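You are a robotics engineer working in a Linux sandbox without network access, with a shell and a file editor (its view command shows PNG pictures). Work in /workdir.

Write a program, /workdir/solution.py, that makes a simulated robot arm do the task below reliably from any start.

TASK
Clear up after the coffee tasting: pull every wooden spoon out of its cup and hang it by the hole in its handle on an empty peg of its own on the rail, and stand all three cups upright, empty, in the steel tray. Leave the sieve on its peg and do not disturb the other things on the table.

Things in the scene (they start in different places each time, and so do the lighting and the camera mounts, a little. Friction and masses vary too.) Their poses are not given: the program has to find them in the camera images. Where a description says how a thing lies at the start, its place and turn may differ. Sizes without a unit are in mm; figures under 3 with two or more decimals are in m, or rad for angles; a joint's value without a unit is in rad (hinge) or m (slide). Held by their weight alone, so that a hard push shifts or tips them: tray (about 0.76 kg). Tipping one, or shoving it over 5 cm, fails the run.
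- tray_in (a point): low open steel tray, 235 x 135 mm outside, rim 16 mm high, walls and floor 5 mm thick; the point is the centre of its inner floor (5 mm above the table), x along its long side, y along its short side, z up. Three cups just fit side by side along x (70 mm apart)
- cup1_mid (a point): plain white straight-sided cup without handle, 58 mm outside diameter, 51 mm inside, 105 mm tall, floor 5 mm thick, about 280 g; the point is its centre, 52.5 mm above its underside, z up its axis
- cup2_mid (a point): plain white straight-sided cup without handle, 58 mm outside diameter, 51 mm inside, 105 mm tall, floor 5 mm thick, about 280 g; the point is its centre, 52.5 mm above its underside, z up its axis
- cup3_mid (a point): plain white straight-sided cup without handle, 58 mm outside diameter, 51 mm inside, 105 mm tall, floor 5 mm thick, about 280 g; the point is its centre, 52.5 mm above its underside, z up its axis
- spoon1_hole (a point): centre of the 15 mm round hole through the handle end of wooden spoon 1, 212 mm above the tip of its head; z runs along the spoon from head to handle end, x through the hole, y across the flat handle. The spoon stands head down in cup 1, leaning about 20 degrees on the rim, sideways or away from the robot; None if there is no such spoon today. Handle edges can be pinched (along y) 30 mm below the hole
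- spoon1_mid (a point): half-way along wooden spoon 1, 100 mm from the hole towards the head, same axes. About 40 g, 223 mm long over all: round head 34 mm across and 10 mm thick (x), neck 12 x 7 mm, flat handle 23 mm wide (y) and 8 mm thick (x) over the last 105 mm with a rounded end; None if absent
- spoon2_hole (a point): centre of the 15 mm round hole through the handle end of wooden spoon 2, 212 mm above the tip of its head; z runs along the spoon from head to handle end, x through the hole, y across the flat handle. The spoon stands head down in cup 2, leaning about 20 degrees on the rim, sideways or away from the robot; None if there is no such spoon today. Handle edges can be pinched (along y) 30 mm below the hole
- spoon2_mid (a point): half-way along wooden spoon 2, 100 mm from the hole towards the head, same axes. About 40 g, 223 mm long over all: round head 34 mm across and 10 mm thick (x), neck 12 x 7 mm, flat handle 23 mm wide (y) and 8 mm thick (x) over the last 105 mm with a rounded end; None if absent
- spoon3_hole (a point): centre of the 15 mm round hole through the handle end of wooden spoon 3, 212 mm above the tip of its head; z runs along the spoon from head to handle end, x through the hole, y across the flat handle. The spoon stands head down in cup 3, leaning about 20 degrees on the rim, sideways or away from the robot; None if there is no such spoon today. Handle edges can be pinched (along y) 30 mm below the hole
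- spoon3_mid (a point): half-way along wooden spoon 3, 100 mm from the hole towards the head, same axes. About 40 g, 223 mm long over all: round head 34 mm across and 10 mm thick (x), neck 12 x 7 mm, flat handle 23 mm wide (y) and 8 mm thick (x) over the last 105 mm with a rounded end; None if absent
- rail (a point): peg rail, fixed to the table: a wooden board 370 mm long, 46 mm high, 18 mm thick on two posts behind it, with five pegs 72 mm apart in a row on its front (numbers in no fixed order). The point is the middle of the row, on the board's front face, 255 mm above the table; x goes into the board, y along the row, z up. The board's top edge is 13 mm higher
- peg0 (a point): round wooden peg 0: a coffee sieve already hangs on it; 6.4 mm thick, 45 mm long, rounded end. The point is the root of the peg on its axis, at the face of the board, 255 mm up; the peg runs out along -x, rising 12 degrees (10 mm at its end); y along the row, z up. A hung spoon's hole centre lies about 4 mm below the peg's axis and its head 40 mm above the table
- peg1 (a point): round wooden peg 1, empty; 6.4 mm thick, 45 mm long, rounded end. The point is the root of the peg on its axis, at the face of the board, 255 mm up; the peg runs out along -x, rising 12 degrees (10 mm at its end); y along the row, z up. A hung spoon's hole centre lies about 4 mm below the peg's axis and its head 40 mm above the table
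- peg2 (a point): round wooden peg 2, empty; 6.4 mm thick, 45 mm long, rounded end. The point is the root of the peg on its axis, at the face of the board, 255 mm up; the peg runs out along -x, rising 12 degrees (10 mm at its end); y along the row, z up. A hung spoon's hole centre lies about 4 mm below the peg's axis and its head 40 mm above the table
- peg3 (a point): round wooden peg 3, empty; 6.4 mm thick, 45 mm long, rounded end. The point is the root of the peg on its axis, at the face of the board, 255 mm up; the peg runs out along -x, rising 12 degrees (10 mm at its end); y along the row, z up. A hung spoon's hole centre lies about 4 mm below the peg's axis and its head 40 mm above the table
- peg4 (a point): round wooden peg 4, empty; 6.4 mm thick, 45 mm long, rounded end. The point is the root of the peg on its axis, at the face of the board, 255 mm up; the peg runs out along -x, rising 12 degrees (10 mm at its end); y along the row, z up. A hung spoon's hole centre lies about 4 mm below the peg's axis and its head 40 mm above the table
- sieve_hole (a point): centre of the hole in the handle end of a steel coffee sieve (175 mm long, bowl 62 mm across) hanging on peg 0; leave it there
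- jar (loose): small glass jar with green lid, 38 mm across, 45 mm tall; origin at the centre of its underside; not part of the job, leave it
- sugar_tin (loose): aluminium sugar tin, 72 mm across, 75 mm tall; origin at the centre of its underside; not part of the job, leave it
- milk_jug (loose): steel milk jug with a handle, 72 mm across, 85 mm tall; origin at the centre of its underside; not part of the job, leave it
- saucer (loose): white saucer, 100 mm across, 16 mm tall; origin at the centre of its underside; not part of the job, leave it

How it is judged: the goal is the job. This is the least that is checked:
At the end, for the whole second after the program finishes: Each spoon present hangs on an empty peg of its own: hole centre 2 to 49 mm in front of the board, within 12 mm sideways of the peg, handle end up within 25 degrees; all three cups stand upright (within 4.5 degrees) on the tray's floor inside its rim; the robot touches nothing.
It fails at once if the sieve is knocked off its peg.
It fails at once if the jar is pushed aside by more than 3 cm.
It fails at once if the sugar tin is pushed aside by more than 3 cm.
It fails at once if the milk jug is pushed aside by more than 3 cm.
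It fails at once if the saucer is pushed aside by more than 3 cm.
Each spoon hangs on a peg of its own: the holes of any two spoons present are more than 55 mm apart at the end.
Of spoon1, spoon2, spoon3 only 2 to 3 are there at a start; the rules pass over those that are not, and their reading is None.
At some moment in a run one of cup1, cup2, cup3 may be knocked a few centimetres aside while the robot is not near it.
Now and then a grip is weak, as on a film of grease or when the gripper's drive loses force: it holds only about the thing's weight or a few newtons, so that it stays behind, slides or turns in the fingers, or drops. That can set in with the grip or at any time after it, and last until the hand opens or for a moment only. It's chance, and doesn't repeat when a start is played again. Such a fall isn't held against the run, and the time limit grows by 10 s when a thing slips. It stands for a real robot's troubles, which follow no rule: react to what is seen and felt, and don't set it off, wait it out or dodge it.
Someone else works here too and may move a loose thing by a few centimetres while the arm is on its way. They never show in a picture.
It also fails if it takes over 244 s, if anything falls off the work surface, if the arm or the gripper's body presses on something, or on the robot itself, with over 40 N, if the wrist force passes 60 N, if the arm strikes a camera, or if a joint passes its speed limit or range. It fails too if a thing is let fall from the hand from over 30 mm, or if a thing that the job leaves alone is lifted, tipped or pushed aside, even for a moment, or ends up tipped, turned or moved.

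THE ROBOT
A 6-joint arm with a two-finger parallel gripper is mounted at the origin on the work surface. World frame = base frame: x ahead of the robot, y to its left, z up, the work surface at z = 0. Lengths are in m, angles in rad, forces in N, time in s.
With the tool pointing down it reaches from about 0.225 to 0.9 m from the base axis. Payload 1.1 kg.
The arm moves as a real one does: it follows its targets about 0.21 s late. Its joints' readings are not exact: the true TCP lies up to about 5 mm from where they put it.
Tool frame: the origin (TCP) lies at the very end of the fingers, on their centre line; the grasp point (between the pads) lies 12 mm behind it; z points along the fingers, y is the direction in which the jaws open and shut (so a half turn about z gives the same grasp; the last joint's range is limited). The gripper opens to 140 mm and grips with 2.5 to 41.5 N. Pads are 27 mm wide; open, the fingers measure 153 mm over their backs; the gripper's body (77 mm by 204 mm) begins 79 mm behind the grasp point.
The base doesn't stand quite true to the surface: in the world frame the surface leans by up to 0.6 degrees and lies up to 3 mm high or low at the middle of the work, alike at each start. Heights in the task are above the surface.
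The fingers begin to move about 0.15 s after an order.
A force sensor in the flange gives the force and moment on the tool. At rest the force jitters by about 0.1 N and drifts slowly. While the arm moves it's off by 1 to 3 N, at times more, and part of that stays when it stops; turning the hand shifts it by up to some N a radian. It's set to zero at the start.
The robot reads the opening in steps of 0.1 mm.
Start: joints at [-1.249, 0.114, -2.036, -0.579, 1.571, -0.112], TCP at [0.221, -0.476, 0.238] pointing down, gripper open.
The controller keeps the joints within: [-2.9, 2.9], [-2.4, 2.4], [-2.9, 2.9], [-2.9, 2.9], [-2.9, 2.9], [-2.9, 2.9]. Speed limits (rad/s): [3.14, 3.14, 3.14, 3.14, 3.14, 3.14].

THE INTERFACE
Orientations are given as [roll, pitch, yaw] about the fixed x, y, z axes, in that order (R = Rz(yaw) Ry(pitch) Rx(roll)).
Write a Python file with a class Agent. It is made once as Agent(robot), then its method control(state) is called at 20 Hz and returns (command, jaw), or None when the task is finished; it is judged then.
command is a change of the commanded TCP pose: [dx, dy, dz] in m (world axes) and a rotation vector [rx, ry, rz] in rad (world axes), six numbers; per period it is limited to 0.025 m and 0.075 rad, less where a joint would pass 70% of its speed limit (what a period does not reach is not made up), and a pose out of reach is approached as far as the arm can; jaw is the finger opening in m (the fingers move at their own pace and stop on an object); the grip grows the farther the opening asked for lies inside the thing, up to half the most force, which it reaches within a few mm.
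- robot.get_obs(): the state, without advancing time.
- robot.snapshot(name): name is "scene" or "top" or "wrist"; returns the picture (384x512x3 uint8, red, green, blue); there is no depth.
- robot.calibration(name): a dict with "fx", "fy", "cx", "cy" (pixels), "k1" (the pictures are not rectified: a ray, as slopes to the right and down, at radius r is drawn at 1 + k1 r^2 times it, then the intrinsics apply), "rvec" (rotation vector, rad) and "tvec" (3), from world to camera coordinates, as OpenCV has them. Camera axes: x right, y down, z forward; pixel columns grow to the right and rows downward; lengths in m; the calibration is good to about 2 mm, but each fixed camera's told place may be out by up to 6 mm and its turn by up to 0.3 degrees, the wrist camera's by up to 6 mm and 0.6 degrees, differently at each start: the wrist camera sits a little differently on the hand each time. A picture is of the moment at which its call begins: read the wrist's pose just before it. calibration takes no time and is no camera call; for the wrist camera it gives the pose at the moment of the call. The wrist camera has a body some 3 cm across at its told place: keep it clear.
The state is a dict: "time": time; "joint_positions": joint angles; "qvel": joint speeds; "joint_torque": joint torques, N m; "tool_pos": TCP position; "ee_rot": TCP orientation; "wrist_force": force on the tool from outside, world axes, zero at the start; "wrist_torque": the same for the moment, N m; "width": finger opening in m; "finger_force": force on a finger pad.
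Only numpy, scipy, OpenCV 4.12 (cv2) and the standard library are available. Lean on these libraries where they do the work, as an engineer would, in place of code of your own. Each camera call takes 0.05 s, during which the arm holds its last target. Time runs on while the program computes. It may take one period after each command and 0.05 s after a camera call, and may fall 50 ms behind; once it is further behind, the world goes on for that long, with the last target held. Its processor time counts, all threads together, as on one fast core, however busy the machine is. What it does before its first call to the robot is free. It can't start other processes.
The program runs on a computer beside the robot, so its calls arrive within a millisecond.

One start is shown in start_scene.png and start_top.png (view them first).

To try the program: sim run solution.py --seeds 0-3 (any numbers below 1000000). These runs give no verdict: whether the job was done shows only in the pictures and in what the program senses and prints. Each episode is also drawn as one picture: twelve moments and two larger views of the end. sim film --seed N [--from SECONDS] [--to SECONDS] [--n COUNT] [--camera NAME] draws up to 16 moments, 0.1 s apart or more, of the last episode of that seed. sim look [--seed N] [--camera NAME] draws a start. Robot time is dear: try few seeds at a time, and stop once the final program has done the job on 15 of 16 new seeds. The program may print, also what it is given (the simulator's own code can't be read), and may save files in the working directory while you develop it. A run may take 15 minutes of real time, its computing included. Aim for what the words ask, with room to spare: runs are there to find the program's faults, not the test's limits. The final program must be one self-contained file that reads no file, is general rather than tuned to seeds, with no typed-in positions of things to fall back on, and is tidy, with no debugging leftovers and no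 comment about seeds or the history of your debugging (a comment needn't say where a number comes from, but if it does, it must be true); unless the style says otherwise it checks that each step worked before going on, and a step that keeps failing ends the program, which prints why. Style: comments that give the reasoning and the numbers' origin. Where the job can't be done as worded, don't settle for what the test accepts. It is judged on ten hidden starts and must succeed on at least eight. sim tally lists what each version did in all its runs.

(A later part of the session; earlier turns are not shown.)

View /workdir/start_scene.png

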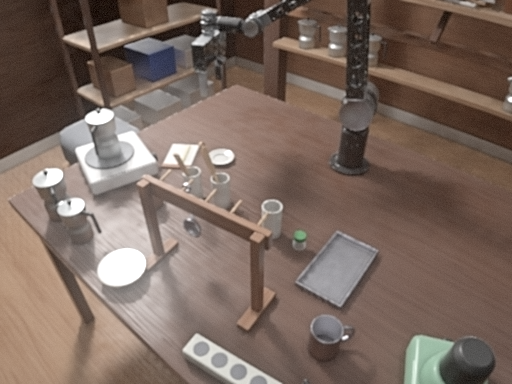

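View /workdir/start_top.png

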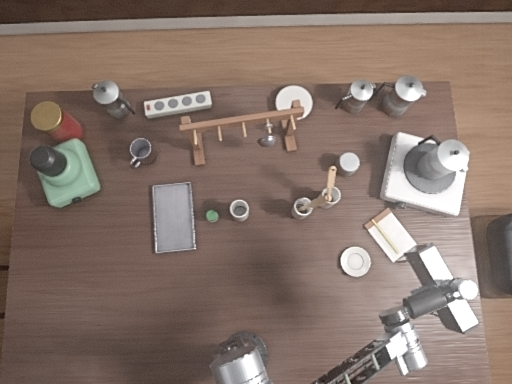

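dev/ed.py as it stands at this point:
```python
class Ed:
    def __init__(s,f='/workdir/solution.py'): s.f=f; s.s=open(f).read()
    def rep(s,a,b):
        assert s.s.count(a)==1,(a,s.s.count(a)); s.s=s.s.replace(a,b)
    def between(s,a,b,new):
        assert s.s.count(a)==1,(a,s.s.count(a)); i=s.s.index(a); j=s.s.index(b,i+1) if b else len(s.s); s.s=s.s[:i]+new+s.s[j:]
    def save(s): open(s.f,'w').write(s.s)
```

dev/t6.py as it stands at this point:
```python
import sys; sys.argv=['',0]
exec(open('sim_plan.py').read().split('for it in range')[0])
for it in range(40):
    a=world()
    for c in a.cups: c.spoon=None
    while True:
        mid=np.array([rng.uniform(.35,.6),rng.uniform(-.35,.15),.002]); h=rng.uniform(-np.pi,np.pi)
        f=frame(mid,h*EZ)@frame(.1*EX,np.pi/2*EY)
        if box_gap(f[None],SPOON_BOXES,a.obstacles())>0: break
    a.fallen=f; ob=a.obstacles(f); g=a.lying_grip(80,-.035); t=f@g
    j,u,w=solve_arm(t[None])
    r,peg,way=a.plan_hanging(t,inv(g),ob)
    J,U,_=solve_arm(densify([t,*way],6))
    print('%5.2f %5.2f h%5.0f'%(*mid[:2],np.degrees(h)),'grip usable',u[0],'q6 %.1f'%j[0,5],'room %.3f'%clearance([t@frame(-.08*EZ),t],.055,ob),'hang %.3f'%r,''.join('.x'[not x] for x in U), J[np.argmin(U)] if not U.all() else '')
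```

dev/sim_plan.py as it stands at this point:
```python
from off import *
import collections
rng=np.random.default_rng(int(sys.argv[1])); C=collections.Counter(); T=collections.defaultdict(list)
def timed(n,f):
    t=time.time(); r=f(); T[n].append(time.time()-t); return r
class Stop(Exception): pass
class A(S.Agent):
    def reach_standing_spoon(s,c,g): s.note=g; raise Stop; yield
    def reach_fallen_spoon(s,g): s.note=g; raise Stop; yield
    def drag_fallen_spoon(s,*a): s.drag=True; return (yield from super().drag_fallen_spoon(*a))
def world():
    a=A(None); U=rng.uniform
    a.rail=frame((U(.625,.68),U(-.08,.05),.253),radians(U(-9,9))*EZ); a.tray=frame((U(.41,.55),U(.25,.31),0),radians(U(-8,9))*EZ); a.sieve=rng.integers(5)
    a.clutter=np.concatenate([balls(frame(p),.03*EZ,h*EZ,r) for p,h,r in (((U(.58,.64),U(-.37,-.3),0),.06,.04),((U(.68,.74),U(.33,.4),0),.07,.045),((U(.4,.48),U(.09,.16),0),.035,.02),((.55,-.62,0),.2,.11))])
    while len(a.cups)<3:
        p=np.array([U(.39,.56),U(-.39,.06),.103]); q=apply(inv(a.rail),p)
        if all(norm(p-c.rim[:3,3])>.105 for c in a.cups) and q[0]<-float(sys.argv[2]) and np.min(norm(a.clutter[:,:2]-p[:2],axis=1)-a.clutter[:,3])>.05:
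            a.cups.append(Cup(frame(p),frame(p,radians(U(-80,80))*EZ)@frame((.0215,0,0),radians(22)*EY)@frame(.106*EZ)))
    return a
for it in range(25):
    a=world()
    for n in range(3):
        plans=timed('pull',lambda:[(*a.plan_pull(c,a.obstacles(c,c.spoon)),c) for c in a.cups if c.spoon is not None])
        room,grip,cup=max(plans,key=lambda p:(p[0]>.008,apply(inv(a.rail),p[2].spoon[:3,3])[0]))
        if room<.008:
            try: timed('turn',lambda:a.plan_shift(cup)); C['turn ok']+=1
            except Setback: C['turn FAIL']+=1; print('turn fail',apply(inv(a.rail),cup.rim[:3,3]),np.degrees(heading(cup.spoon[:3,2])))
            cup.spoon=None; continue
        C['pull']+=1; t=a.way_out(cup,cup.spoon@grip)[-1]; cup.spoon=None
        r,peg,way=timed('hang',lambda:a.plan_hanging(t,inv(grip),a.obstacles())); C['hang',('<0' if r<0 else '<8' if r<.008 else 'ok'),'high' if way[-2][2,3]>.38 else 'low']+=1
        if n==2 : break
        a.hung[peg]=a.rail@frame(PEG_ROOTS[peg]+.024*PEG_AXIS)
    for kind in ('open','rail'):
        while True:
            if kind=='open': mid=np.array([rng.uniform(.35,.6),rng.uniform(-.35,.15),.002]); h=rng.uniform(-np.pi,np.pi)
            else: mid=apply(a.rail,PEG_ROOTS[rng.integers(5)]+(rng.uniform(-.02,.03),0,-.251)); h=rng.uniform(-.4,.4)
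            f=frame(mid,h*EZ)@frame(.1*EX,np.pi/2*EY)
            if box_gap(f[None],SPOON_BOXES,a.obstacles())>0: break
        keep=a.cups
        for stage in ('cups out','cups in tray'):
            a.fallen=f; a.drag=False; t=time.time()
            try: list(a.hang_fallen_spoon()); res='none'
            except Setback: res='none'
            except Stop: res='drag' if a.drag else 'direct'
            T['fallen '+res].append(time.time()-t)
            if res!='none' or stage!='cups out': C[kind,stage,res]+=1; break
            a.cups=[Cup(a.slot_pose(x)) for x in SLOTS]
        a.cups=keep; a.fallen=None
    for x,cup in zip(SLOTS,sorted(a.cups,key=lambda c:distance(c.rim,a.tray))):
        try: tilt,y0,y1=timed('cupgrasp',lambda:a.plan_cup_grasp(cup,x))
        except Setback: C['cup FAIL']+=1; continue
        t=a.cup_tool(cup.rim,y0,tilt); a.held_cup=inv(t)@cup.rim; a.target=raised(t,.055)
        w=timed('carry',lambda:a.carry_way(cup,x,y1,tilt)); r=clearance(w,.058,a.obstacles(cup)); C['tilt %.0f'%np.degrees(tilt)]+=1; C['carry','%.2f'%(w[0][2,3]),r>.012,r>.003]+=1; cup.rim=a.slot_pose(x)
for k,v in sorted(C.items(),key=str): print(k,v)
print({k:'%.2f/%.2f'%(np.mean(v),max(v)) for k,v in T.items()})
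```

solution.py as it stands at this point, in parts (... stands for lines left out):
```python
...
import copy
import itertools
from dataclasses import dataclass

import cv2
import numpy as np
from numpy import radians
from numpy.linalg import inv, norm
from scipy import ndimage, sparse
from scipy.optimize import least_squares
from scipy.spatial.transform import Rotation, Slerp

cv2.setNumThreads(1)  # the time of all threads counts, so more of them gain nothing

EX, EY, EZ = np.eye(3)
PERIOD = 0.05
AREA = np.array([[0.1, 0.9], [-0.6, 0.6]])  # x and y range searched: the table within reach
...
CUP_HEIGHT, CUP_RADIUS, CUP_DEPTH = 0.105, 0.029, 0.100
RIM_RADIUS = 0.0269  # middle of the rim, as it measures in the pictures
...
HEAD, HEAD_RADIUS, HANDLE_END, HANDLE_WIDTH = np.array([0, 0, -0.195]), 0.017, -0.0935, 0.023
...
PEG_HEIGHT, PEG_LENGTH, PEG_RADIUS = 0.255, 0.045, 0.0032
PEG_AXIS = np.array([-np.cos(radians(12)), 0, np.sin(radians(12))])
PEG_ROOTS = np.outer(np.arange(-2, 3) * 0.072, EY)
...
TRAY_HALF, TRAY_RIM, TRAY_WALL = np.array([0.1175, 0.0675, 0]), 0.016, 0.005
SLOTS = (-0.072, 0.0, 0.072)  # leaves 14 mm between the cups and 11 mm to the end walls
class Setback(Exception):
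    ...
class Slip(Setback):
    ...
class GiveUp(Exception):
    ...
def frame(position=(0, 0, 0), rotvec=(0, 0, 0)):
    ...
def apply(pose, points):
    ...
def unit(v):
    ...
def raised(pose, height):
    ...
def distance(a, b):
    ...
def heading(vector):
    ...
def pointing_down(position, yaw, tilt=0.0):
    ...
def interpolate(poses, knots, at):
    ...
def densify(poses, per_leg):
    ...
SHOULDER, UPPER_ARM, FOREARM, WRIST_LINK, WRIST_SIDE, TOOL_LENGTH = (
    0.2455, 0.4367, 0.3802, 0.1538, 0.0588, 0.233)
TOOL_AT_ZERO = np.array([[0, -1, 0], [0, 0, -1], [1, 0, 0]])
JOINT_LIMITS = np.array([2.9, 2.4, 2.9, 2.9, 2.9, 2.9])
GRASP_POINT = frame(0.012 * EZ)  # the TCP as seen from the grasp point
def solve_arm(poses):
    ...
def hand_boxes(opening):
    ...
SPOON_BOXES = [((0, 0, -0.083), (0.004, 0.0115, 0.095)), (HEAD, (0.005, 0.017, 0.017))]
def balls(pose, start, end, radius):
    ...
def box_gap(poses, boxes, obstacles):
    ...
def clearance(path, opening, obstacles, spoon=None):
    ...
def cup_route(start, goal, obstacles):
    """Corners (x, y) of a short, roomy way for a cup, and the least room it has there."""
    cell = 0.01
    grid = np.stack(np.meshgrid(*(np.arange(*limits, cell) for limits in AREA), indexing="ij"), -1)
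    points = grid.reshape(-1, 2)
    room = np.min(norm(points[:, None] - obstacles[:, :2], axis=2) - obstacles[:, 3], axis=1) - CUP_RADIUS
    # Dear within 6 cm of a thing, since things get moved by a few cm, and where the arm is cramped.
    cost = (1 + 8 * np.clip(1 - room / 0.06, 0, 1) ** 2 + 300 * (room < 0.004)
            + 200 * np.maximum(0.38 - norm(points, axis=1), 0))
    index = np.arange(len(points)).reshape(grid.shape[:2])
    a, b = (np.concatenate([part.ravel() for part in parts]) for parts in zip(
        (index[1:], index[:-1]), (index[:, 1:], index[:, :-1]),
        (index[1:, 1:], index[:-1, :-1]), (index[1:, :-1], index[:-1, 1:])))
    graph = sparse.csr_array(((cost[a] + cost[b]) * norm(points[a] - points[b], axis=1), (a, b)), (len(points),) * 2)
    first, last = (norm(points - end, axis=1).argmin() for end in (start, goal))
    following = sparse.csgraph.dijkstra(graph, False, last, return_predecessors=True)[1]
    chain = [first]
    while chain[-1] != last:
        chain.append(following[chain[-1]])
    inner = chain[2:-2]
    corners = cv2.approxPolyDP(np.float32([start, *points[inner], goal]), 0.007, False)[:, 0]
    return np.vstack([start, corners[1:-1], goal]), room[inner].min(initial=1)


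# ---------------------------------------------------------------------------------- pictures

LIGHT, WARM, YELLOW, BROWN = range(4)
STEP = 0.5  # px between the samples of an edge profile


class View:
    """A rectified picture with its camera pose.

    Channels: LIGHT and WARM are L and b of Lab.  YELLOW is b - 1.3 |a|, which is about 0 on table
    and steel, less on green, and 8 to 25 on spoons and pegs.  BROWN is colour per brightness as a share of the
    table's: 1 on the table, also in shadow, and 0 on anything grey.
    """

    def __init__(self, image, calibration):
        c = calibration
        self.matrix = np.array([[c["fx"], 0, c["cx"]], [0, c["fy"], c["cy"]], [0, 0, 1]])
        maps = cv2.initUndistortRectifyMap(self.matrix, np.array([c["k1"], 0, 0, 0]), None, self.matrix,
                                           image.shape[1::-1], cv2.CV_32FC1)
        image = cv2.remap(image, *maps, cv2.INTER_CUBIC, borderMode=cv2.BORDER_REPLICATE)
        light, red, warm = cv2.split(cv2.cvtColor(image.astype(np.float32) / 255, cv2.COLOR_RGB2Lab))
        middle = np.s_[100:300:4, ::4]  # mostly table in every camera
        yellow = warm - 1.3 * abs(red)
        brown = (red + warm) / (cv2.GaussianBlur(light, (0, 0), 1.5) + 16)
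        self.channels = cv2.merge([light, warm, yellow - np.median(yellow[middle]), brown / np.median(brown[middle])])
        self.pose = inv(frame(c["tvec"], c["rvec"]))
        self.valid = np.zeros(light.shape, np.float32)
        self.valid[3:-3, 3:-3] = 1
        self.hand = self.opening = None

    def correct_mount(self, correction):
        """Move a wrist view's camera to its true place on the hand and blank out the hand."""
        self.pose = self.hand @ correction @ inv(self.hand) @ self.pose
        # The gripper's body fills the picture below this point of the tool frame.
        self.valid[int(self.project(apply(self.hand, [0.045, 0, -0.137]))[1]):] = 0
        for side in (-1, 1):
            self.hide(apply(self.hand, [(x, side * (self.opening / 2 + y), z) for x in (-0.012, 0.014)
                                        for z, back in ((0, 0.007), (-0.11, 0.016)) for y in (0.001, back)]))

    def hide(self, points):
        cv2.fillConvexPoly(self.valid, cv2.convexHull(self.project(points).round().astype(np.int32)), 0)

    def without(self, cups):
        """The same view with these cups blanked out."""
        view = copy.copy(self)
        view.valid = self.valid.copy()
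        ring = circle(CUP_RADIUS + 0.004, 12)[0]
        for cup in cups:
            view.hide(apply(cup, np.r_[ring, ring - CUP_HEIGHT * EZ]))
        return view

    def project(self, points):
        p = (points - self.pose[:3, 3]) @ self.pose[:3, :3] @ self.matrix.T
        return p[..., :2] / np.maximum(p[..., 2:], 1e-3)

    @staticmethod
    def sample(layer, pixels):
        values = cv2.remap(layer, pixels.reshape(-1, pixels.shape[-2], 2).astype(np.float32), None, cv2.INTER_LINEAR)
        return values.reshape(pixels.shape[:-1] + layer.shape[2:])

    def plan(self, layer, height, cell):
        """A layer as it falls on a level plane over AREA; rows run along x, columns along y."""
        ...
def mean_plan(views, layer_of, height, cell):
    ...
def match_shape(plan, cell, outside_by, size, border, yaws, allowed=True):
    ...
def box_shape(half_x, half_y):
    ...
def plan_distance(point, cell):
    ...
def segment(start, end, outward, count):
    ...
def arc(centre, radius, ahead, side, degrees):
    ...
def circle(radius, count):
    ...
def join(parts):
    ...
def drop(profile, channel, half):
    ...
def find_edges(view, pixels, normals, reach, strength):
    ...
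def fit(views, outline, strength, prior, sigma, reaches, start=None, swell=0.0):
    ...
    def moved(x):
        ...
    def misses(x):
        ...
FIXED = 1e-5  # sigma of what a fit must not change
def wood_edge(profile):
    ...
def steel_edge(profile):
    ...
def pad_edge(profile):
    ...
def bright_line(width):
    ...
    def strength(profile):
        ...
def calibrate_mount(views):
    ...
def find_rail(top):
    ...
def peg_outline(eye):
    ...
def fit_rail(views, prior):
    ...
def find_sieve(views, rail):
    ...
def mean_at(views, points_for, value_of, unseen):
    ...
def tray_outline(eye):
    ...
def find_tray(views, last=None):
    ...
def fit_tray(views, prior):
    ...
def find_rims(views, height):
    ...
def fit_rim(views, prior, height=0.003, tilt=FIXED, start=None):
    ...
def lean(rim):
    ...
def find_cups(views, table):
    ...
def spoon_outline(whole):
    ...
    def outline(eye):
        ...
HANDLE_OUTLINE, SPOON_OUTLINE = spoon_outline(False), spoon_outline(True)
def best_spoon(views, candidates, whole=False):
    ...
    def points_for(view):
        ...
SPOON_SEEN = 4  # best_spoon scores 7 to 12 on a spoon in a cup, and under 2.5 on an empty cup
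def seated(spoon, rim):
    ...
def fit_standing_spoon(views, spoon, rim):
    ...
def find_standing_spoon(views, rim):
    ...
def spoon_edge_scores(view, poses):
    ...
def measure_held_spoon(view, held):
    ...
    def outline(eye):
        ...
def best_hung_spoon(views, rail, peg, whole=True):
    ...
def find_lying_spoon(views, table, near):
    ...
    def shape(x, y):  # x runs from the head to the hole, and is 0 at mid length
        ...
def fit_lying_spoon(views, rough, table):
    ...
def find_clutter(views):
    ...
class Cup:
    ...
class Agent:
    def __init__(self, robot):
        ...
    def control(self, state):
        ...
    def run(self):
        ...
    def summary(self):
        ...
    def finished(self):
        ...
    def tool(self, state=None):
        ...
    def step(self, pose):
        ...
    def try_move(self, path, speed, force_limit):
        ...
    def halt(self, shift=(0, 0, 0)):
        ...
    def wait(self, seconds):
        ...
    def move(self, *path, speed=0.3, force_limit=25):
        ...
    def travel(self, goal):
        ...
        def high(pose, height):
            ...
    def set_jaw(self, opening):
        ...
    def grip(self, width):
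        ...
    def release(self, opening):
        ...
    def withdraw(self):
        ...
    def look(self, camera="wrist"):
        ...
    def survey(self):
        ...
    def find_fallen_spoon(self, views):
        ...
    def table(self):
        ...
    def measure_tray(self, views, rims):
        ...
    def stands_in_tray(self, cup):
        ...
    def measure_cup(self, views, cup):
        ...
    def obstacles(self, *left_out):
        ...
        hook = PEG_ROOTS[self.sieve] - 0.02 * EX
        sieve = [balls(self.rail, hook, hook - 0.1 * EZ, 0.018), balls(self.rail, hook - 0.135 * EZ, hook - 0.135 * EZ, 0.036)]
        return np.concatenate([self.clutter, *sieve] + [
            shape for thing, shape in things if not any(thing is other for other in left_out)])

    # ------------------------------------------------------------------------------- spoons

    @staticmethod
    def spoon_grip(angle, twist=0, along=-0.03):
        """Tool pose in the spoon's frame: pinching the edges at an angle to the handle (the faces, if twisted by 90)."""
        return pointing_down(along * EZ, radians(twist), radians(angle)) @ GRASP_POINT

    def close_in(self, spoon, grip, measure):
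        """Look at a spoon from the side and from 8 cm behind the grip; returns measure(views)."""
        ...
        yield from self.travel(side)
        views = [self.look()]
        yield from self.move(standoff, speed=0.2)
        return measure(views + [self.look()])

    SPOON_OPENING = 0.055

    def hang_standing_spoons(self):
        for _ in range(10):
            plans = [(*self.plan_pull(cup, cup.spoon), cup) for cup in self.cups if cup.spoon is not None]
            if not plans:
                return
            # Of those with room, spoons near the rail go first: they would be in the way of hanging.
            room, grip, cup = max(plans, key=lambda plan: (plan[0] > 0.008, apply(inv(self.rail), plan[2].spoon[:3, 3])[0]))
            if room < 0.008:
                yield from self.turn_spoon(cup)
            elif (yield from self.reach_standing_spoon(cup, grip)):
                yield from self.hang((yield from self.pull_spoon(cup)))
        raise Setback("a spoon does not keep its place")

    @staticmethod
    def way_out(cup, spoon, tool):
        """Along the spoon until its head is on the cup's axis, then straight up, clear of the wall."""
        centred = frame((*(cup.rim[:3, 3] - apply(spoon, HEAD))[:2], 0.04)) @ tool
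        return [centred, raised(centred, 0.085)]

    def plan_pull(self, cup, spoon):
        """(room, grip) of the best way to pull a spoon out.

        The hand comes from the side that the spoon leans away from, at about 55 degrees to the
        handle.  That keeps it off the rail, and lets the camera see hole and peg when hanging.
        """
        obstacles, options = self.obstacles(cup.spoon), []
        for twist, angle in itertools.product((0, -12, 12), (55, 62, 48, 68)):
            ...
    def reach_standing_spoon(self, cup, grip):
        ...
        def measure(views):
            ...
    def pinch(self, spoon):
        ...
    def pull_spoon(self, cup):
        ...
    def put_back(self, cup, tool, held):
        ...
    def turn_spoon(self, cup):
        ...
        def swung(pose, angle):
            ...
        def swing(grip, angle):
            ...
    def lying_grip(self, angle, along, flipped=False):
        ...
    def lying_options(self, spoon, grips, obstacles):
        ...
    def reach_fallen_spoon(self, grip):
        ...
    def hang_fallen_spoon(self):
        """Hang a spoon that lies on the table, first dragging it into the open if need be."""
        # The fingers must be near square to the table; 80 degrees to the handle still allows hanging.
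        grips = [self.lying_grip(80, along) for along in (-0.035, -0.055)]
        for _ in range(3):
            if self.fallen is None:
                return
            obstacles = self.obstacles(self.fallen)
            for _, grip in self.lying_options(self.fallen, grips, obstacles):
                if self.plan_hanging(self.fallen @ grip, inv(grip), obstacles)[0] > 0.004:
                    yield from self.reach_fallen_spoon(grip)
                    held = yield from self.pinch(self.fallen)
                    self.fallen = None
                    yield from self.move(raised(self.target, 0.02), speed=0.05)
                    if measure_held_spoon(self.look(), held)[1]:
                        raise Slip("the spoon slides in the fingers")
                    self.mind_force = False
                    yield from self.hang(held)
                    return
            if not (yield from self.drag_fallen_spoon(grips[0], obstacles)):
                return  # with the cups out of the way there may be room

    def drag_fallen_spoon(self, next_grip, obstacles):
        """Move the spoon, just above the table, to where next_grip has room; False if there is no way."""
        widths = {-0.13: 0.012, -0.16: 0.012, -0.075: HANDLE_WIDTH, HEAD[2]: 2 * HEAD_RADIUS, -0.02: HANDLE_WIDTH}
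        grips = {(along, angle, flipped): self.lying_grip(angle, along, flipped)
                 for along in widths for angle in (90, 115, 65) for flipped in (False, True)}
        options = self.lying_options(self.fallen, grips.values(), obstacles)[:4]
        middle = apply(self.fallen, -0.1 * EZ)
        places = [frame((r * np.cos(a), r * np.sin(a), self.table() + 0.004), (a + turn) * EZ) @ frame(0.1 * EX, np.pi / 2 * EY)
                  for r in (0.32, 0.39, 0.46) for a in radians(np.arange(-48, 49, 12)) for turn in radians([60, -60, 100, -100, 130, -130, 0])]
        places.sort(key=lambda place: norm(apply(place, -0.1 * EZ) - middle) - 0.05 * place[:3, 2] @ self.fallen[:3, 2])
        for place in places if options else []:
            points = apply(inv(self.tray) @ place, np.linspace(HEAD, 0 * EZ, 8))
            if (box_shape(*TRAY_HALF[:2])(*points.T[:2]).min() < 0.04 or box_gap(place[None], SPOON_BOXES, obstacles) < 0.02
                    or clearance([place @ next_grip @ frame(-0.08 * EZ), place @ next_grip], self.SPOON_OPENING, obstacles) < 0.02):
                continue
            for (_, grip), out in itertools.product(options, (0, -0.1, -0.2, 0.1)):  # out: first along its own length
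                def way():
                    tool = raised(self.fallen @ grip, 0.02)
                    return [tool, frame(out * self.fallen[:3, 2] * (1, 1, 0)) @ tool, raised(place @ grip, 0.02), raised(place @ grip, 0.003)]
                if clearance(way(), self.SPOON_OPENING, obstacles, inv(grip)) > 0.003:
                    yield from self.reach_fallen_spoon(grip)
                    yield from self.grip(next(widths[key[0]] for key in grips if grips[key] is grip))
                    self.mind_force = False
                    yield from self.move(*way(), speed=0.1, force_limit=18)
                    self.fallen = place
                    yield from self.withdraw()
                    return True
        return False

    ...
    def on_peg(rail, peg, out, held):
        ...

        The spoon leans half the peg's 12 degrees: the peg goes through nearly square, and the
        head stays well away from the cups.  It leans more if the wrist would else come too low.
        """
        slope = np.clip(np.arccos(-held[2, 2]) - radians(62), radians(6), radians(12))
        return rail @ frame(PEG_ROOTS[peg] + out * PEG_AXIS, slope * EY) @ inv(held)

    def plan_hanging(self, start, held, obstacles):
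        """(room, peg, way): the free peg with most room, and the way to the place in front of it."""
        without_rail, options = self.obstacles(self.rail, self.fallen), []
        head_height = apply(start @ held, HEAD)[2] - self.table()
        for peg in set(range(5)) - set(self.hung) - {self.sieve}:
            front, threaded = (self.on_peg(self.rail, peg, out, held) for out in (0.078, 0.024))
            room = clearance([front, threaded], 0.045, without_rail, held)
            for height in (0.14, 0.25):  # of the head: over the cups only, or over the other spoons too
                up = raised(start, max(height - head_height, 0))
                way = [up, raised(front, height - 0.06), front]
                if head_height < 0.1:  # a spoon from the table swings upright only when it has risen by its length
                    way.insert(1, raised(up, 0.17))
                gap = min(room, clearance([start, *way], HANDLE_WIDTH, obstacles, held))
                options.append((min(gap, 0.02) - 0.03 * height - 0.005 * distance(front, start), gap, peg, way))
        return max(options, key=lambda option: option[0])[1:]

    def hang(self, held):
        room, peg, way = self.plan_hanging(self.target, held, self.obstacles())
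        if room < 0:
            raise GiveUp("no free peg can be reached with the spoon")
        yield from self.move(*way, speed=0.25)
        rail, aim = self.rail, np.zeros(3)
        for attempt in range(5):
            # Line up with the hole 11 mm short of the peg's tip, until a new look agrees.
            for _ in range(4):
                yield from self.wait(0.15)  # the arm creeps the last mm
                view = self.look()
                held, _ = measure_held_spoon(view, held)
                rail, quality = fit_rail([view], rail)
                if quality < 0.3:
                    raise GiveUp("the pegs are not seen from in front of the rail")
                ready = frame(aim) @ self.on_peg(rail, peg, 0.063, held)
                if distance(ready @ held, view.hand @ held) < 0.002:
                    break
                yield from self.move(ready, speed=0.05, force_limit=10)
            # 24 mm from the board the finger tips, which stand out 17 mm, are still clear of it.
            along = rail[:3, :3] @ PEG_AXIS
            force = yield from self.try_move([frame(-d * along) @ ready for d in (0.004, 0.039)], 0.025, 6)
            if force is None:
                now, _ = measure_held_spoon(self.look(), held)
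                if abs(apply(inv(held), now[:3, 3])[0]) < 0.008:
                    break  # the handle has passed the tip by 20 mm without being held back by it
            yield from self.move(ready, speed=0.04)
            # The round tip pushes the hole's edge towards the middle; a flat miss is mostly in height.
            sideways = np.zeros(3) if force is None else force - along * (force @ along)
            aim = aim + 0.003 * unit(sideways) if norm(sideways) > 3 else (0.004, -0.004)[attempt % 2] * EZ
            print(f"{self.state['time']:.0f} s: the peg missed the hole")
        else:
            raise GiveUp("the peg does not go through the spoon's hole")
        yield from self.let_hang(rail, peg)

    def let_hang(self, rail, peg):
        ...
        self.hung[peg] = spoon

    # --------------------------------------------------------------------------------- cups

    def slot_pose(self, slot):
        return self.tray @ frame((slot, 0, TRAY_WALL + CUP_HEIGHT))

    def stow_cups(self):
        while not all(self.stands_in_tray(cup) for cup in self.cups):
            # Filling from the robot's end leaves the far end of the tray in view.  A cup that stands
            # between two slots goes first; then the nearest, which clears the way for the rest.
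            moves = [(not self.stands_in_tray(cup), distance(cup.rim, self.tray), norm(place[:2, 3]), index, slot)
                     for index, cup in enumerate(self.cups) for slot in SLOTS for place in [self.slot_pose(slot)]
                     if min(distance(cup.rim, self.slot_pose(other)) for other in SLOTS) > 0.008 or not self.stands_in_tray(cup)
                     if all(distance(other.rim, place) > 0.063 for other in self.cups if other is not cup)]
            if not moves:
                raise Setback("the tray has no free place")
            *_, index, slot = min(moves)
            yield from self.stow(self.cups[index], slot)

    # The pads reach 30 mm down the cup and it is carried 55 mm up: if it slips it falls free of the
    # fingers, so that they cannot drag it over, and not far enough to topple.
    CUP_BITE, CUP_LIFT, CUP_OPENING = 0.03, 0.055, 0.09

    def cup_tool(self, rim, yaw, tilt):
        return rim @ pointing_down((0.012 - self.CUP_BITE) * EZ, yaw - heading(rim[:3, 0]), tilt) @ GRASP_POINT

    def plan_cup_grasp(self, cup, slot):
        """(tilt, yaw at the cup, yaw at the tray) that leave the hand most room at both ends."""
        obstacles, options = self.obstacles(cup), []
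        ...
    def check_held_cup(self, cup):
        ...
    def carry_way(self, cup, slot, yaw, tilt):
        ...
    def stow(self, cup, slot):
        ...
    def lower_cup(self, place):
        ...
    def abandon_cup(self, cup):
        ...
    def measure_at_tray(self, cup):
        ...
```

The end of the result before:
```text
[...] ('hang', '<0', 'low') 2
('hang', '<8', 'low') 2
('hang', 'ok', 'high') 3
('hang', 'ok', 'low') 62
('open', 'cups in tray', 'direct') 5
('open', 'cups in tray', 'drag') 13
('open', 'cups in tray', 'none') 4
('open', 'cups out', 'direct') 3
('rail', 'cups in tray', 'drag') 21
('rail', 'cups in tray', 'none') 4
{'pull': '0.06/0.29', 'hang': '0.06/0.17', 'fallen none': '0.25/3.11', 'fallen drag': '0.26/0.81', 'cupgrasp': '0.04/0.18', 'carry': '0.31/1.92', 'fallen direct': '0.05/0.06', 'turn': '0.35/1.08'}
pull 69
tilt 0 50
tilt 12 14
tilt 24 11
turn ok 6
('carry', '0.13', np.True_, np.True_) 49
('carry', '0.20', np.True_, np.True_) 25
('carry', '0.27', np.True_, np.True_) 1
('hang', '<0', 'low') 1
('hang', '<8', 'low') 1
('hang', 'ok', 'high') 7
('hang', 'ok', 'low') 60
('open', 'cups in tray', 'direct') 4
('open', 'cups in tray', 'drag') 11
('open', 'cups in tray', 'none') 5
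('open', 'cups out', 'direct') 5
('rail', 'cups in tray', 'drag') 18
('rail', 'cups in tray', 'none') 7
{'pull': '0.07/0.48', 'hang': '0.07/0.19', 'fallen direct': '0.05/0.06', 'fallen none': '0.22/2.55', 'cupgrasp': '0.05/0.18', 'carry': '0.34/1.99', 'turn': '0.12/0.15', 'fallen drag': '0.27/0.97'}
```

```bash
cd /workdir && python3 - <<'E'
import sys,re; sys.path.insert(0,'dev')
from ed import Ed
e=Ed()
e.between("    room = np.min(norm(points[:, None] - obstacles[:, :2]","    index = np.arange(len(points))",'''    gaps = spatial.distance.cdist(points, obstacles[:, :2]) - obstacles[:, 3]
    room = gaps.min(axis=1) - CUP_RADIUS
    hand_room = gaps[:, obstacles[:, 2] > 0.19].min(axis=1) - 0.11  # body and camera pass at the rail's height
    # Dear within 6 cm of a thing, since things get moved by a few cm, and where the arm is cramped.
    cost = (1 + 8 * np.clip(1 - room / 0.06, 0, 1) ** 2 + 300 * (room < 0.004)
            + 500 * np.maximum(0.03 - hand_room, 0) + 200 * np.maximum(0.38 - norm(points, axis=1), 0))
''')
e.rep("from scipy import ndimage, sparse","from scipy import ndimage, sparse, spatial")
e.between("        ways = []\n        for lift in [CUP_LIFT]","    def stow(",'''        options = []
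        for lift in [CUP_LIFT] * int(room > 0.006) + [0.125, 0.2]:  # higher only if it must be
            for power in (1, 0.3, 3):  # turn the hand evenly, early or late
                way = [pointing_down((0, 0, 0), first_yaw + (yaw - first_yaw) * share ** power, tilt)
                       for share in done / done[-1]]
                way = [frame((*xy, self.table() + CUP_HEIGHT + lift) - apply(pose, self.held_cup[:3, 3])) @ pose
                       for xy, pose in zip(corners, way)]
                options.append((min(clearance(way, 2 * CUP_RADIUS, obstacles), 0.02), way))
            if max(option[0] for option in options) > 0.003:
                break
        return max(options, key=lambda option: option[0])[1]

''')
e.between("    def hang_standing_spoons(","    @staticmethod\n    def way_out",'''    def hang_standing_spoons(self):
        def nearness(cup):
            return apply(inv(self.rail), cup.spoon[:3, 3])[0]

        for _ in range(10):
            # Spoons near the rail go first, if they have room: they would be in the way of hanging.
            cups = sorted((cup for cup in self.cups if cup.spoon is not None), key=nearness, reverse=True)
            if not cups:
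                return
            plans = [(*self.plan_pull(cup, self.obstacles(cup, cup.spoon)), cup) for cup in cups]
            room, grip, cup = max(plans, key=lambda plan: plan[0] > 0.008)
            pulled = self.way_out(cup, cup.spoon @ grip)[-1]
            if room > 0.008 and self.plan_hanging(pulled, inv(grip), cup.spoon)[0] > 0.005:
                if (yield from self.reach_standing_spoon(cup, grip)):
                    yield from self.hang((yield from self.pull_spoon(cup)))
            elif room > 0.008 and self.cups_to_stow():
                yield from self.stow_cups()  # cups stand in front of all free pegs
            else:
                yield from self.shift_cup(cups[0])
        raise Setback("a spoon does not keep its place")

''')
e.rep('''    def plan_hanging(self, start, held, obstacles):
        """(room, peg, way): the free peg with most room, and the way to the place in front of it."""
        without_rail, options = self.obstacles(self.rail, self.fallen), []
''','''    def plan_hanging(self, start, held, spoon=None):
        """(room, peg, way): the free peg with most room, and the way to the place in front of it."""
        obstacles, without_rail, options = self.obstacles(spoon), self.obstacles(spoon, self.rail), []
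''')
e.rep("self.plan_hanging(self.target, held, self.obstacles())","self.plan_hanging(self.target, held)")
e.rep("self.plan_hanging(self.fallen @ grip, inv(grip), obstacles)","self.plan_hanging(self.fallen @ grip, inv(grip), self.fallen)")
e.between("    def stow_cups(","    def cup_tool",'''    def cups_to_stow(self):
        return [cup for cup in self.cups if cup.spoon is None and not self.stands_in_tray(cup)]

    def stow_cups(self):
        while waiting := self.cups_to_stow():
            # A cup that stands in the tray between two slots goes first; then the nearest, which clears
            # the way for the rest.  Filling from the robot's end leaves the far end of the tray in view.
            astray = [cup for cup in self.cups if self.stands_in_tray(cup)
                      and all(distance(cup.rim, self.slot_pose(slot)) > 0.008 for slot in SLOTS)]
            moves = [(cup, slot) for cup in astray + sorted(waiting, key=lambda cup: distance(cup.rim, self.tray))
                     for slot in sorted(SLOTS, key=lambda slot: norm(self.slot_pose(slot)[:2, 3]))
                     if all(distance(other.rim, self.slot_pose(slot)) > 0.063 for other in self.cups if other is not cup)]
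            if not moves:
                raise Setback("the tray has no free place")
            yield from self.stow(*moves[0])

''')
e.save()
E
cd dev && python3 - <<'E'
from ed import Ed
e=Ed('sim_plan.py')
e.rep("a.plan_hanging(t,inv(grip),a.obstacles())","a.plan_hanging(t,inv(grip))")
e.rep("            except Setback: res='none'\n","            except Setback: res='none'; print(kind,'NONE',fmt(inv(a.rail)@f@frame(-.1*EZ))[:24],'h %.0f'%np.degrees(h),'sieve',a.sieve,'hung',list(a.hung),'opts',len(a.lying_options([a.lying_grip(an,al,fl) for al in (-.13,-.16,-.075,-.195,-.02) for an in (90,115,65) for fl in (0,1)],a.obstacles(f))))\n")
e.save()
E
for i in 1 2 3; do python3 sim_plan.py $i .105 > /tmp/p$i.txt 2>&1 & done; wait; cat /tmp/p[123].txt
```

```text
/workdir/dev/sim_plan.py:43: UserWarning: Gimbal lock detected. Setting third angle to zero since it is not possible to uniquely determine all angles.
  except Setback: res='none'; print(kind,'NONE',fmt(inv(a.rail)@f@frame(-.1*EZ))[:24],'h %.0f'%np.degrees(h),'sieve',a.sieve,'hung',list(a.hung),'opts',len(a.lying_options([a.lying_grip(an,al,fl) for al in (-.13,-.16,-.075,-.195,-.02) for an in (90,115,65) for fl in (0,1)],a.obstacles(f))))
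open NONE [-156.2   48.  -251. ] [ h -166 sieve 1 hung [0, 2] opts 2
open NONE [-226.5   84.1 -251. ] [ h 71 sieve 0 hung [3, 1] opts 24
open NONE [-139.7 -370.1 -251. ] [ h 154 sieve 4 hung [0, 1] opts 12
open NONE [-203.2  120.  -251. ] [ h 89 sieve 1 hung [2, 0] opts 18
open NONE [-184.2  147.  -251. ] [ h 128 sieve 4 hung [2, 3] opts 8
open NONE [-104.4  117.9 -251. ] [ h -99 sieve 1 hung [0, 2] opts 0
open NONE [-269.3   90.4 -251. ] [ h 51 sieve 3 hung [0, 2] opts 16
rail NONE [  26.2  -72.  -251. ] [ h -20 sieve 3 hung [0, 2] opts 0
open NONE [ -62.    98.3 -251. ] [ h 122 sieve 2 hung [3, 0] opts 0
open NONE [-124.1   77.9 -251. ] [ h 166 sieve 2 hung [0, 1] opts 10
open NONE [-199.   124.2 -251. ] [ h 34 sieve 1 hung [3, 4] opts 16
rail NONE [  30.    0. -251.] [-24 h 21 sieve 1 hung [3, 4] opts 0
pull 70
tilt 0 48
tilt 12 13
tilt 24 14
turn ok 5
('carry', '0.13', np.True_, np.True_) 55
('carry', '0.20', np.True_, np.True_) 20
('hang', '<8', 'low') 3
('hang', 'ok', 'high') 7
('hang', 'ok', 'low') 60
('open', 'cups in tray', 'direct') 2
('open', 'cups in tray', 'drag') 10
('open', 'cups in tray', 'none') 10
('open', 'cups out', 'direct') 3
('rail', 'cups in tray', 'drag') 23
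('rail', 'cups in tray', 'none') 2
{'pull': '0.06/0.34', 'hang': '0.06/0.18', 'fallen none': '0.39/4.58', 'fallen drag': '0.23/0.70', 'cupgrasp': '0.04/0.23', 'carry': '0.28/3.44', 'turn': '0.33/1.26', 'fallen direct': '0.04/0.06'}
/workdir/dev/sim_plan.py:43: UserWarning: Gimbal lock detected. Setting third angle to zero since it is not possible to uniquely determine all angles.
  except Setback: res='none'; print(kind,'NONE',fmt(inv(a.rail)@f@frame(-.1*EZ))[:24],'h %.0f'%np.degrees(h),'sieve',a.sieve,'hung',list(a.hung),'opts',len(a.lying_options([a.lying_grip(an,al,fl) for al in (-.13,-.16,-.075,-.195,-.02) for an in (90,115,65) for fl in (0,1)],a.obstacles(f))))
open NONE [-193.7  173.2 -251. ] [ h -10 sieve 4 hung [1, 3] opts 10
open NONE [ -60.2    4.5 -251. ] [ h -106 sieve 2 hung [3, 0] opts 0
rail NONE [  22.3   72.  -251. ] [ h -21 sieve 3 hung [0, 1] opts 0
open NONE [-234.6  185.1 -251. ] [ h 85 sieve 3 hung [2, 4] opts 12
open NONE [-234.6  185.1 -251. ] [ h 85 sieve 3 hung [2, 4] opts 14
rail NONE [  11.5  -72.  -251. ] [ h -22 sieve 3 hung [2, 4] opts 0
open NONE [-310.2  151.5 -251. ] [ h -164 sieve 3 hung [2, 4] opts 6
rail NONE [  18.8   72.  -251. ] [ h 21 sieve 1 hung [2, 0] opts 0
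open NONE [-190.4  164.2 -251. ] [ h -149 sieve 1 hung [3, 0] opts 10
rail NONE [   9.5    0.  -251. ] [ h 20 sieve 1 hung [3, 2] opts 0
open NONE [-220.9  148.5 -251. ] [ h 56 sieve 4 hung [3, 2] opts 14
pull 71
tilt 0 54
tilt 12 12
tilt 24 9
turn ok 4
('carry', '0.13', np.True_, np.True_) 73
('carry', '0.20', np.True_, np.True_) 2
('hang', '<0', 'low') 1
('hang', '<8', 'low') 2
('hang', 'ok', 'high') 3
('hang', 'ok', 'low') 65
('open', 'cups in tray', 'direct') 6
('open', 'cups in tray', 'drag') 7
('open', 'cups in tray', 'none') 6
('open', 'cups out', 'direct') 6
('rail', 'cups in tray', 'drag') 21
('rail', 'cups in tray', 'none') 4
{'pull': '0.05/0.30', 'hang': '0.07/0.27', 'fallen none': '0.30/2.49', 'fallen drag': '0.28/0.70', 'cupgrasp': '0.04/0.24', 'carry': '0.27/2.48', 'fallen direct': '0.07/0.18', 'turn': '0.10/0.14'}
/workdir/dev/sim_plan.py:43: UserWarning: Gimbal lock detected. Setting third angle to zero since it is not possible to uniquely determine all angles.
  except Setback: res='none'; print(kind,'NONE',fmt(inv(a.rail)@f@frame(-.1*EZ))[:24],'h %.0f'%np.degrees(h),'sieve',a.sieve,'hung',list(a.hung),'opts',len(a.lying_options([a.lying_grip(an,al,fl) for al in (-.13,-.16,-.075,-.195,-.02) for an in (90,115,65) for fl in (0,1)],a.obstacles(f))))
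rail NONE [  19.5   -0.  -251. ] [ h -20 sieve 3 hung [4, 0] opts 0
open NONE [-151.8 -250.1 -251. ] [ h 17 sieve 0 hung [1, 2] opts 22
rail NONE [  26.1  -72.  -251. ] [ h 3 sieve 0 hung [1, 2] opts 0
rail NONE [   9.4  -72.  -251. ] [ h -15 sieve 3 hung [0, 1] opts 0
rail NONE [  27.1   72.  -251. ] [ h -17 sieve 2 hung [3, 4] opts 0
open NONE [-283.1   47.5 -251. ] [ h 40 sieve 4 hung [0, 2] opts 10
open NONE [-291.8   73.9 -251. ] [ h -127 sieve 2 hung [3, 0] opts 26
open NONE [-244.9  185.8 -251. ] [ h 135 sieve 3 hung [1, 2] opts 20
open NONE [-226.   150.6 -251. ] [ h 11 sieve 3 hung [4, 0] opts 7
pull 71
tilt 0 53
tilt 12 18
tilt 24 4
turn ok 4
('carry', '0.13', np.True_, np.True_) 71
('carry', '0.20', np.True_, np.True_) 4
('hang', 'ok', 'high') 4
('hang', 'ok', 'low') 67
('open', 'cups in tray', 'direct') 4
('open', 'cups in tray', 'drag') 11
('open', 'cups in tray', 'none') 5
('open', 'cups out', 'direct') 5
('rail', 'cups in tray', 'drag') 21
('rail', 'cups in tray', 'none') 4
{'pull': '0.04/0.19', 'hang': '0.05/0.24', 'fallen direct': '0.04/0.07', 'fallen none': '0.20/2.79', 'cupgrasp': '0.03/0.13', 'carry': '0.24/3.96', 'turn': '0.14/0.23', 'fallen drag': '0.24/0.59'}
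```

```bash
cd /workdir && python3 - <<'E'
import sys,re; sys.path.insert(0,'dev')
from ed import Ed
e=Ed()
e.rep("for angle in (90, 115, 65) for flipped","for angle in (90, 115, 65, 135) for flipped")
e.rep('''            for (grip, width), slide in itertools.product(grips, (0, -0.1, -0.2, 0.1)):
                if clearance(self.drag_way(grip, slide, place), SPOON_OPENING, obstacles, inv(grip)) > 0.003:
                    return grip, width, slide, place
''','''            for (grip, width), detour in itertools.product(grips, detours):
                if clearance(self.drag_way(grip, detour, place), SPOON_OPENING, obstacles, inv(grip)) > 0.003:
                    return grip, width, detour, place
''')
e.rep('''        for place in itertools.islice(open_places, 25):
''','''        # Straight, or first along its own length, or over things.
        detours = [slide * self.fallen[:3, 2] * (1, 1, 0) for slide in (0, -0.1, -0.2, 0.1)] + [0.12 * EZ]
        for place in itertools.islice(open_places, 20):
''')
e.rep("(grip, width there, slide along its length, place)","(grip, width there, detour, place)")
e.between("    def drag_way(","    def drag_fallen_spoon",'''    def drag_way(self, grip, detour, place):
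        tool = raised(self.fallen @ grip, 0.02)  # clear of the tray's rim and the rail's feet
        return [tool, frame(detour) @ tool, raised(place @ grip, 0.02 + detour[2]), raised(place @ grip, 0.003)]

''')
e.rep("grip, width, slide, place = self.plan_drag","grip, width, detour, place = self.plan_drag")
e.rep("self.move(*self.drag_way(grip, slide, place)","self.move(*self.drag_way(grip, detour, place)")
e.save()
E
cd dev && python3 - <<'E'
from ed import Ed
e=Ed('sim_plan.py')
e.rep("r>.012,r>.003]+=1; cup.rim","r>.012,r>.003]+=1; (w[0][2,3]>.15) and print('high',cup.rim[:2,3]*1e3,'rail',apply(inv(a.rail),cup.rim[:3,3])*1e3,'tilt %.0f'%np.degrees(tilt),np.degrees([y0,y1]),'route %.3f'%cup_route(cup.rim[:2,3],a.slot_pose(x)[:2,3],a.obstacles(cup)[a.obstacles(cup)[:,2]>.03])[1],'slot',a.slot_pose(x)[:2,3]*1e3,'low %.3f'%clearance([raised(p,-.07) for p in w],.058,a.obstacles(cup))); cup.rim")
e.save()
E
for i in 1 4; do python3 -W ignore sim_plan.py $i .115 > /tmp/p$i.txt 2>&1 & done; wait; cat /tmp/p[14].txt
```

```text
open NONE [-156.2   48.  -251. ] [ h -166 sieve 1 hung [0, 2] opts 2
high [536.4   4.4] rail [-115.1   63.3 -150. ] tilt 24 [6.1 4.8] route 0.012 slot [409.6 274.6] low -1.000
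high [ 426.6 -102.3] rail [-235.7  -31.2 -150. ] tilt 0 [6.1 4.8] route 0.006 slot [481.3 280.7] low 0.035
open NONE [-226.5   84.1 -251. ] [ h 71 sieve 0 hung [3, 1] opts 24
open NONE [-139.7 -370.1 -251. ] [ h 154 sieve 4 hung [0, 1] opts 12
high [499.8  36.1] rail [-137.5   38.3 -150. ] tilt 12 [-7.3 -7.5] route 0.006 slot [427.1 296.3] low 0.043
high [ 484.8 -165.5] rail [-126.6 -163.5 -150. ] tilt 24 [-7.3 -7.5] route 0.004 slot [498.4 287. ] low -1.000
high [ 418.3 -265.3] rail [-179.8 -271.1 -150. ] tilt 0 [-7.3 -7.5] route 0.004 slot [569.8 277.6] low 0.040
open NONE [-203.2  120.  -251. ] [ h 89 sieve 1 hung [2, 0] opts 18
high [528.2  25.8] rail [-125.    45.1 -150. ] tilt 24 [ 0.7 -3.3] route 0.025 slot [368.  300.8] low -1.000
open NONE [-184.2  147.  -251. ] [ h 128 sieve 4 hung [2, 3] opts 8
high [ 526.  -100.7] rail [-127.8  -66.6 -150. ] tilt 24 [ 3.7 -3.6] route 0.023 slot [453.2 280.8] low -1.000
high [ 428.4 -347.5] rail [-239.  -330.1 -150. ] tilt 0 [4.1 8.1] route 0.006 slot [499.6 279.7] low 0.020
open NONE [-110.5  133.  -251. ] [ h -9 sieve 1 hung [0, 2] opts 0
rail NONE [  21.  -72. -251.] [18. h -12 sieve 3 hung [2, 0] opts 0
high [530.7  30.3] rail [-122.1   83.4 -150. ] tilt 24 [ 7.7 -7.3] route 0.015 slot [459.  277.6] low -1.000
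pull 73
tilt 0 51
tilt 12 14
tilt 24 10
turn ok 2
('carry', '0.13', np.True_, np.True_) 66
('carry', '0.20', np.True_, np.True_) 9
('hang', '<8', 'low') 2
('hang', 'ok', 'high') 5
('hang', 'ok', 'low') 66
('open', 'cups in tray', 'direct') 6
('open', 'cups in tray', 'drag') 11
('open', 'cups in tray', 'none') 6
('open', 'cups out', 'direct') 2
('rail', 'cups in tray', 'drag') 24
('rail', 'cups in tray', 'none') 1
{'pull': '0.04/0.13', 'hang': '0.05/0.11', 'fallen none': '0.24/2.81', 'fallen drag': '0.26/0.43', 'cupgrasp': '0.04/0.11', 'carry': '0.27/2.72', 'turn': '0.07/0.08', 'fallen direct': '0.06/0.10'}
open NONE [-123.7  175.4 -251. ] [ h -30 sieve 0 hung [1, 4] opts 12
open NONE [-241.8  121.8 -251. ] [ h -178 sieve 0 hung [1, 2] opts 6
high [ 501.  -194.4] rail [-129.3 -174.  -150. ] tilt 24 [18.8 -6.5] route 0.033 slot [480.9 281. ] low -1.000
rail NONE [  26.2    0.  -251. ] [ h 20 sieve 0 hung [1, 2] opts 0
rail NONE [  24.7   72.  -251. ] [ h 18 sieve 1 hung [0, 3] opts 0
high [ 432.4 -272.7] rail [-169.6 -286.  -150. ] tilt 0 [-5.4 -5.6] route 0.005 slot [572.9 301.5] low 0.042
open NONE [ -71.2    8.6 -251. ] [ h -109 sieve 0 hung [1, 3] opts 0
high [ 471.1 -213.8] rail [-177.6 -206.4 -150. ] tilt 0 [-3.7 -7.8] route 0.006 slot [444.7 259.9] low 0.041
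high [ 436.4 -341.3] rail [-204.2 -335.9 -150. ] tilt 0 [-3.7 -7.8] route 0.006 slot [516.1 250.2] low 0.034
open NONE [-141.9  -49.  -251. ] [ h -50 sieve 1 hung [2, 3] opts 8
open NONE [ -91.5  -17.4 -251. ] [ h 97 sieve 2 hung [1, 0] opts 0
high [442.  -26.1] rail [-181.1   45.8 -150. ] tilt 0 [3.8 4.1] route 0.006 slot [403.6 298.7] low 0.041
high [ 481.9 -164.4] rail [-150.3  -94.8 -150. ] tilt 12 [3.8 4.1] route 0.006 slot [475.4 303.8] low 0.047
high [ 463.9 -359.3] rail [-181.1 -288.1 -150. ] tilt 0 [3.8 4.1] route 0.006 slot [547.2 309. ] low 0.033
high [528.6  40.4] rail [-124.3   -2.5 -150. ] tilt 24 [-4.1  6. ] route 0.014 slot [357.2 278.2] low -1.000
open NONE [-180.1 -329.6 -251. ] [ h 7 sieve 0 hung [1, 2] opts 20
rail NONE [  17.1  -72.  -251. ] [ h -20 sieve 3 hung [0, 2] opts 0
high [550.9 -88.6] rail [-121.6  -77.9 -150. ] tilt 24 [1.1 8.2] route 0.022 slot [481.7 257.6] low -1.000
open NONE [-217.5   15.6 -251. ] [ h -87 sieve 0 hung [1, 2] opts 27
pull 71
tilt 0 54
tilt 12 14
tilt 24 7
turn ok 4
('carry', '0.13', np.True_, np.True_) 66
('carry', '0.20', np.True_, np.True_) 9
('hang', '<8', 'low') 1
('hang', 'ok', 'high') 3
('hang', 'ok', 'low') 67
('open', 'cups in tray', 'direct') 4
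('open', 'cups in tray', 'drag') 9
('open', 'cups in tray', 'none') 7
('open', 'cups out', 'direct') 5
('rail', 'cups in tray', 'drag') 22
('rail', 'cups in tray', 'none') 3
{'pull': '0.05/0.31', 'hang': '0.06/0.17', 'fallen none': '0.28/2.60', 'fallen drag': '0.31/0.82', 'cupgrasp': '0.04/0.10', 'carry': '0.22/1.82', 'fallen direct': '0.06/0.12', 'turn': '0.25/0.57'}
```

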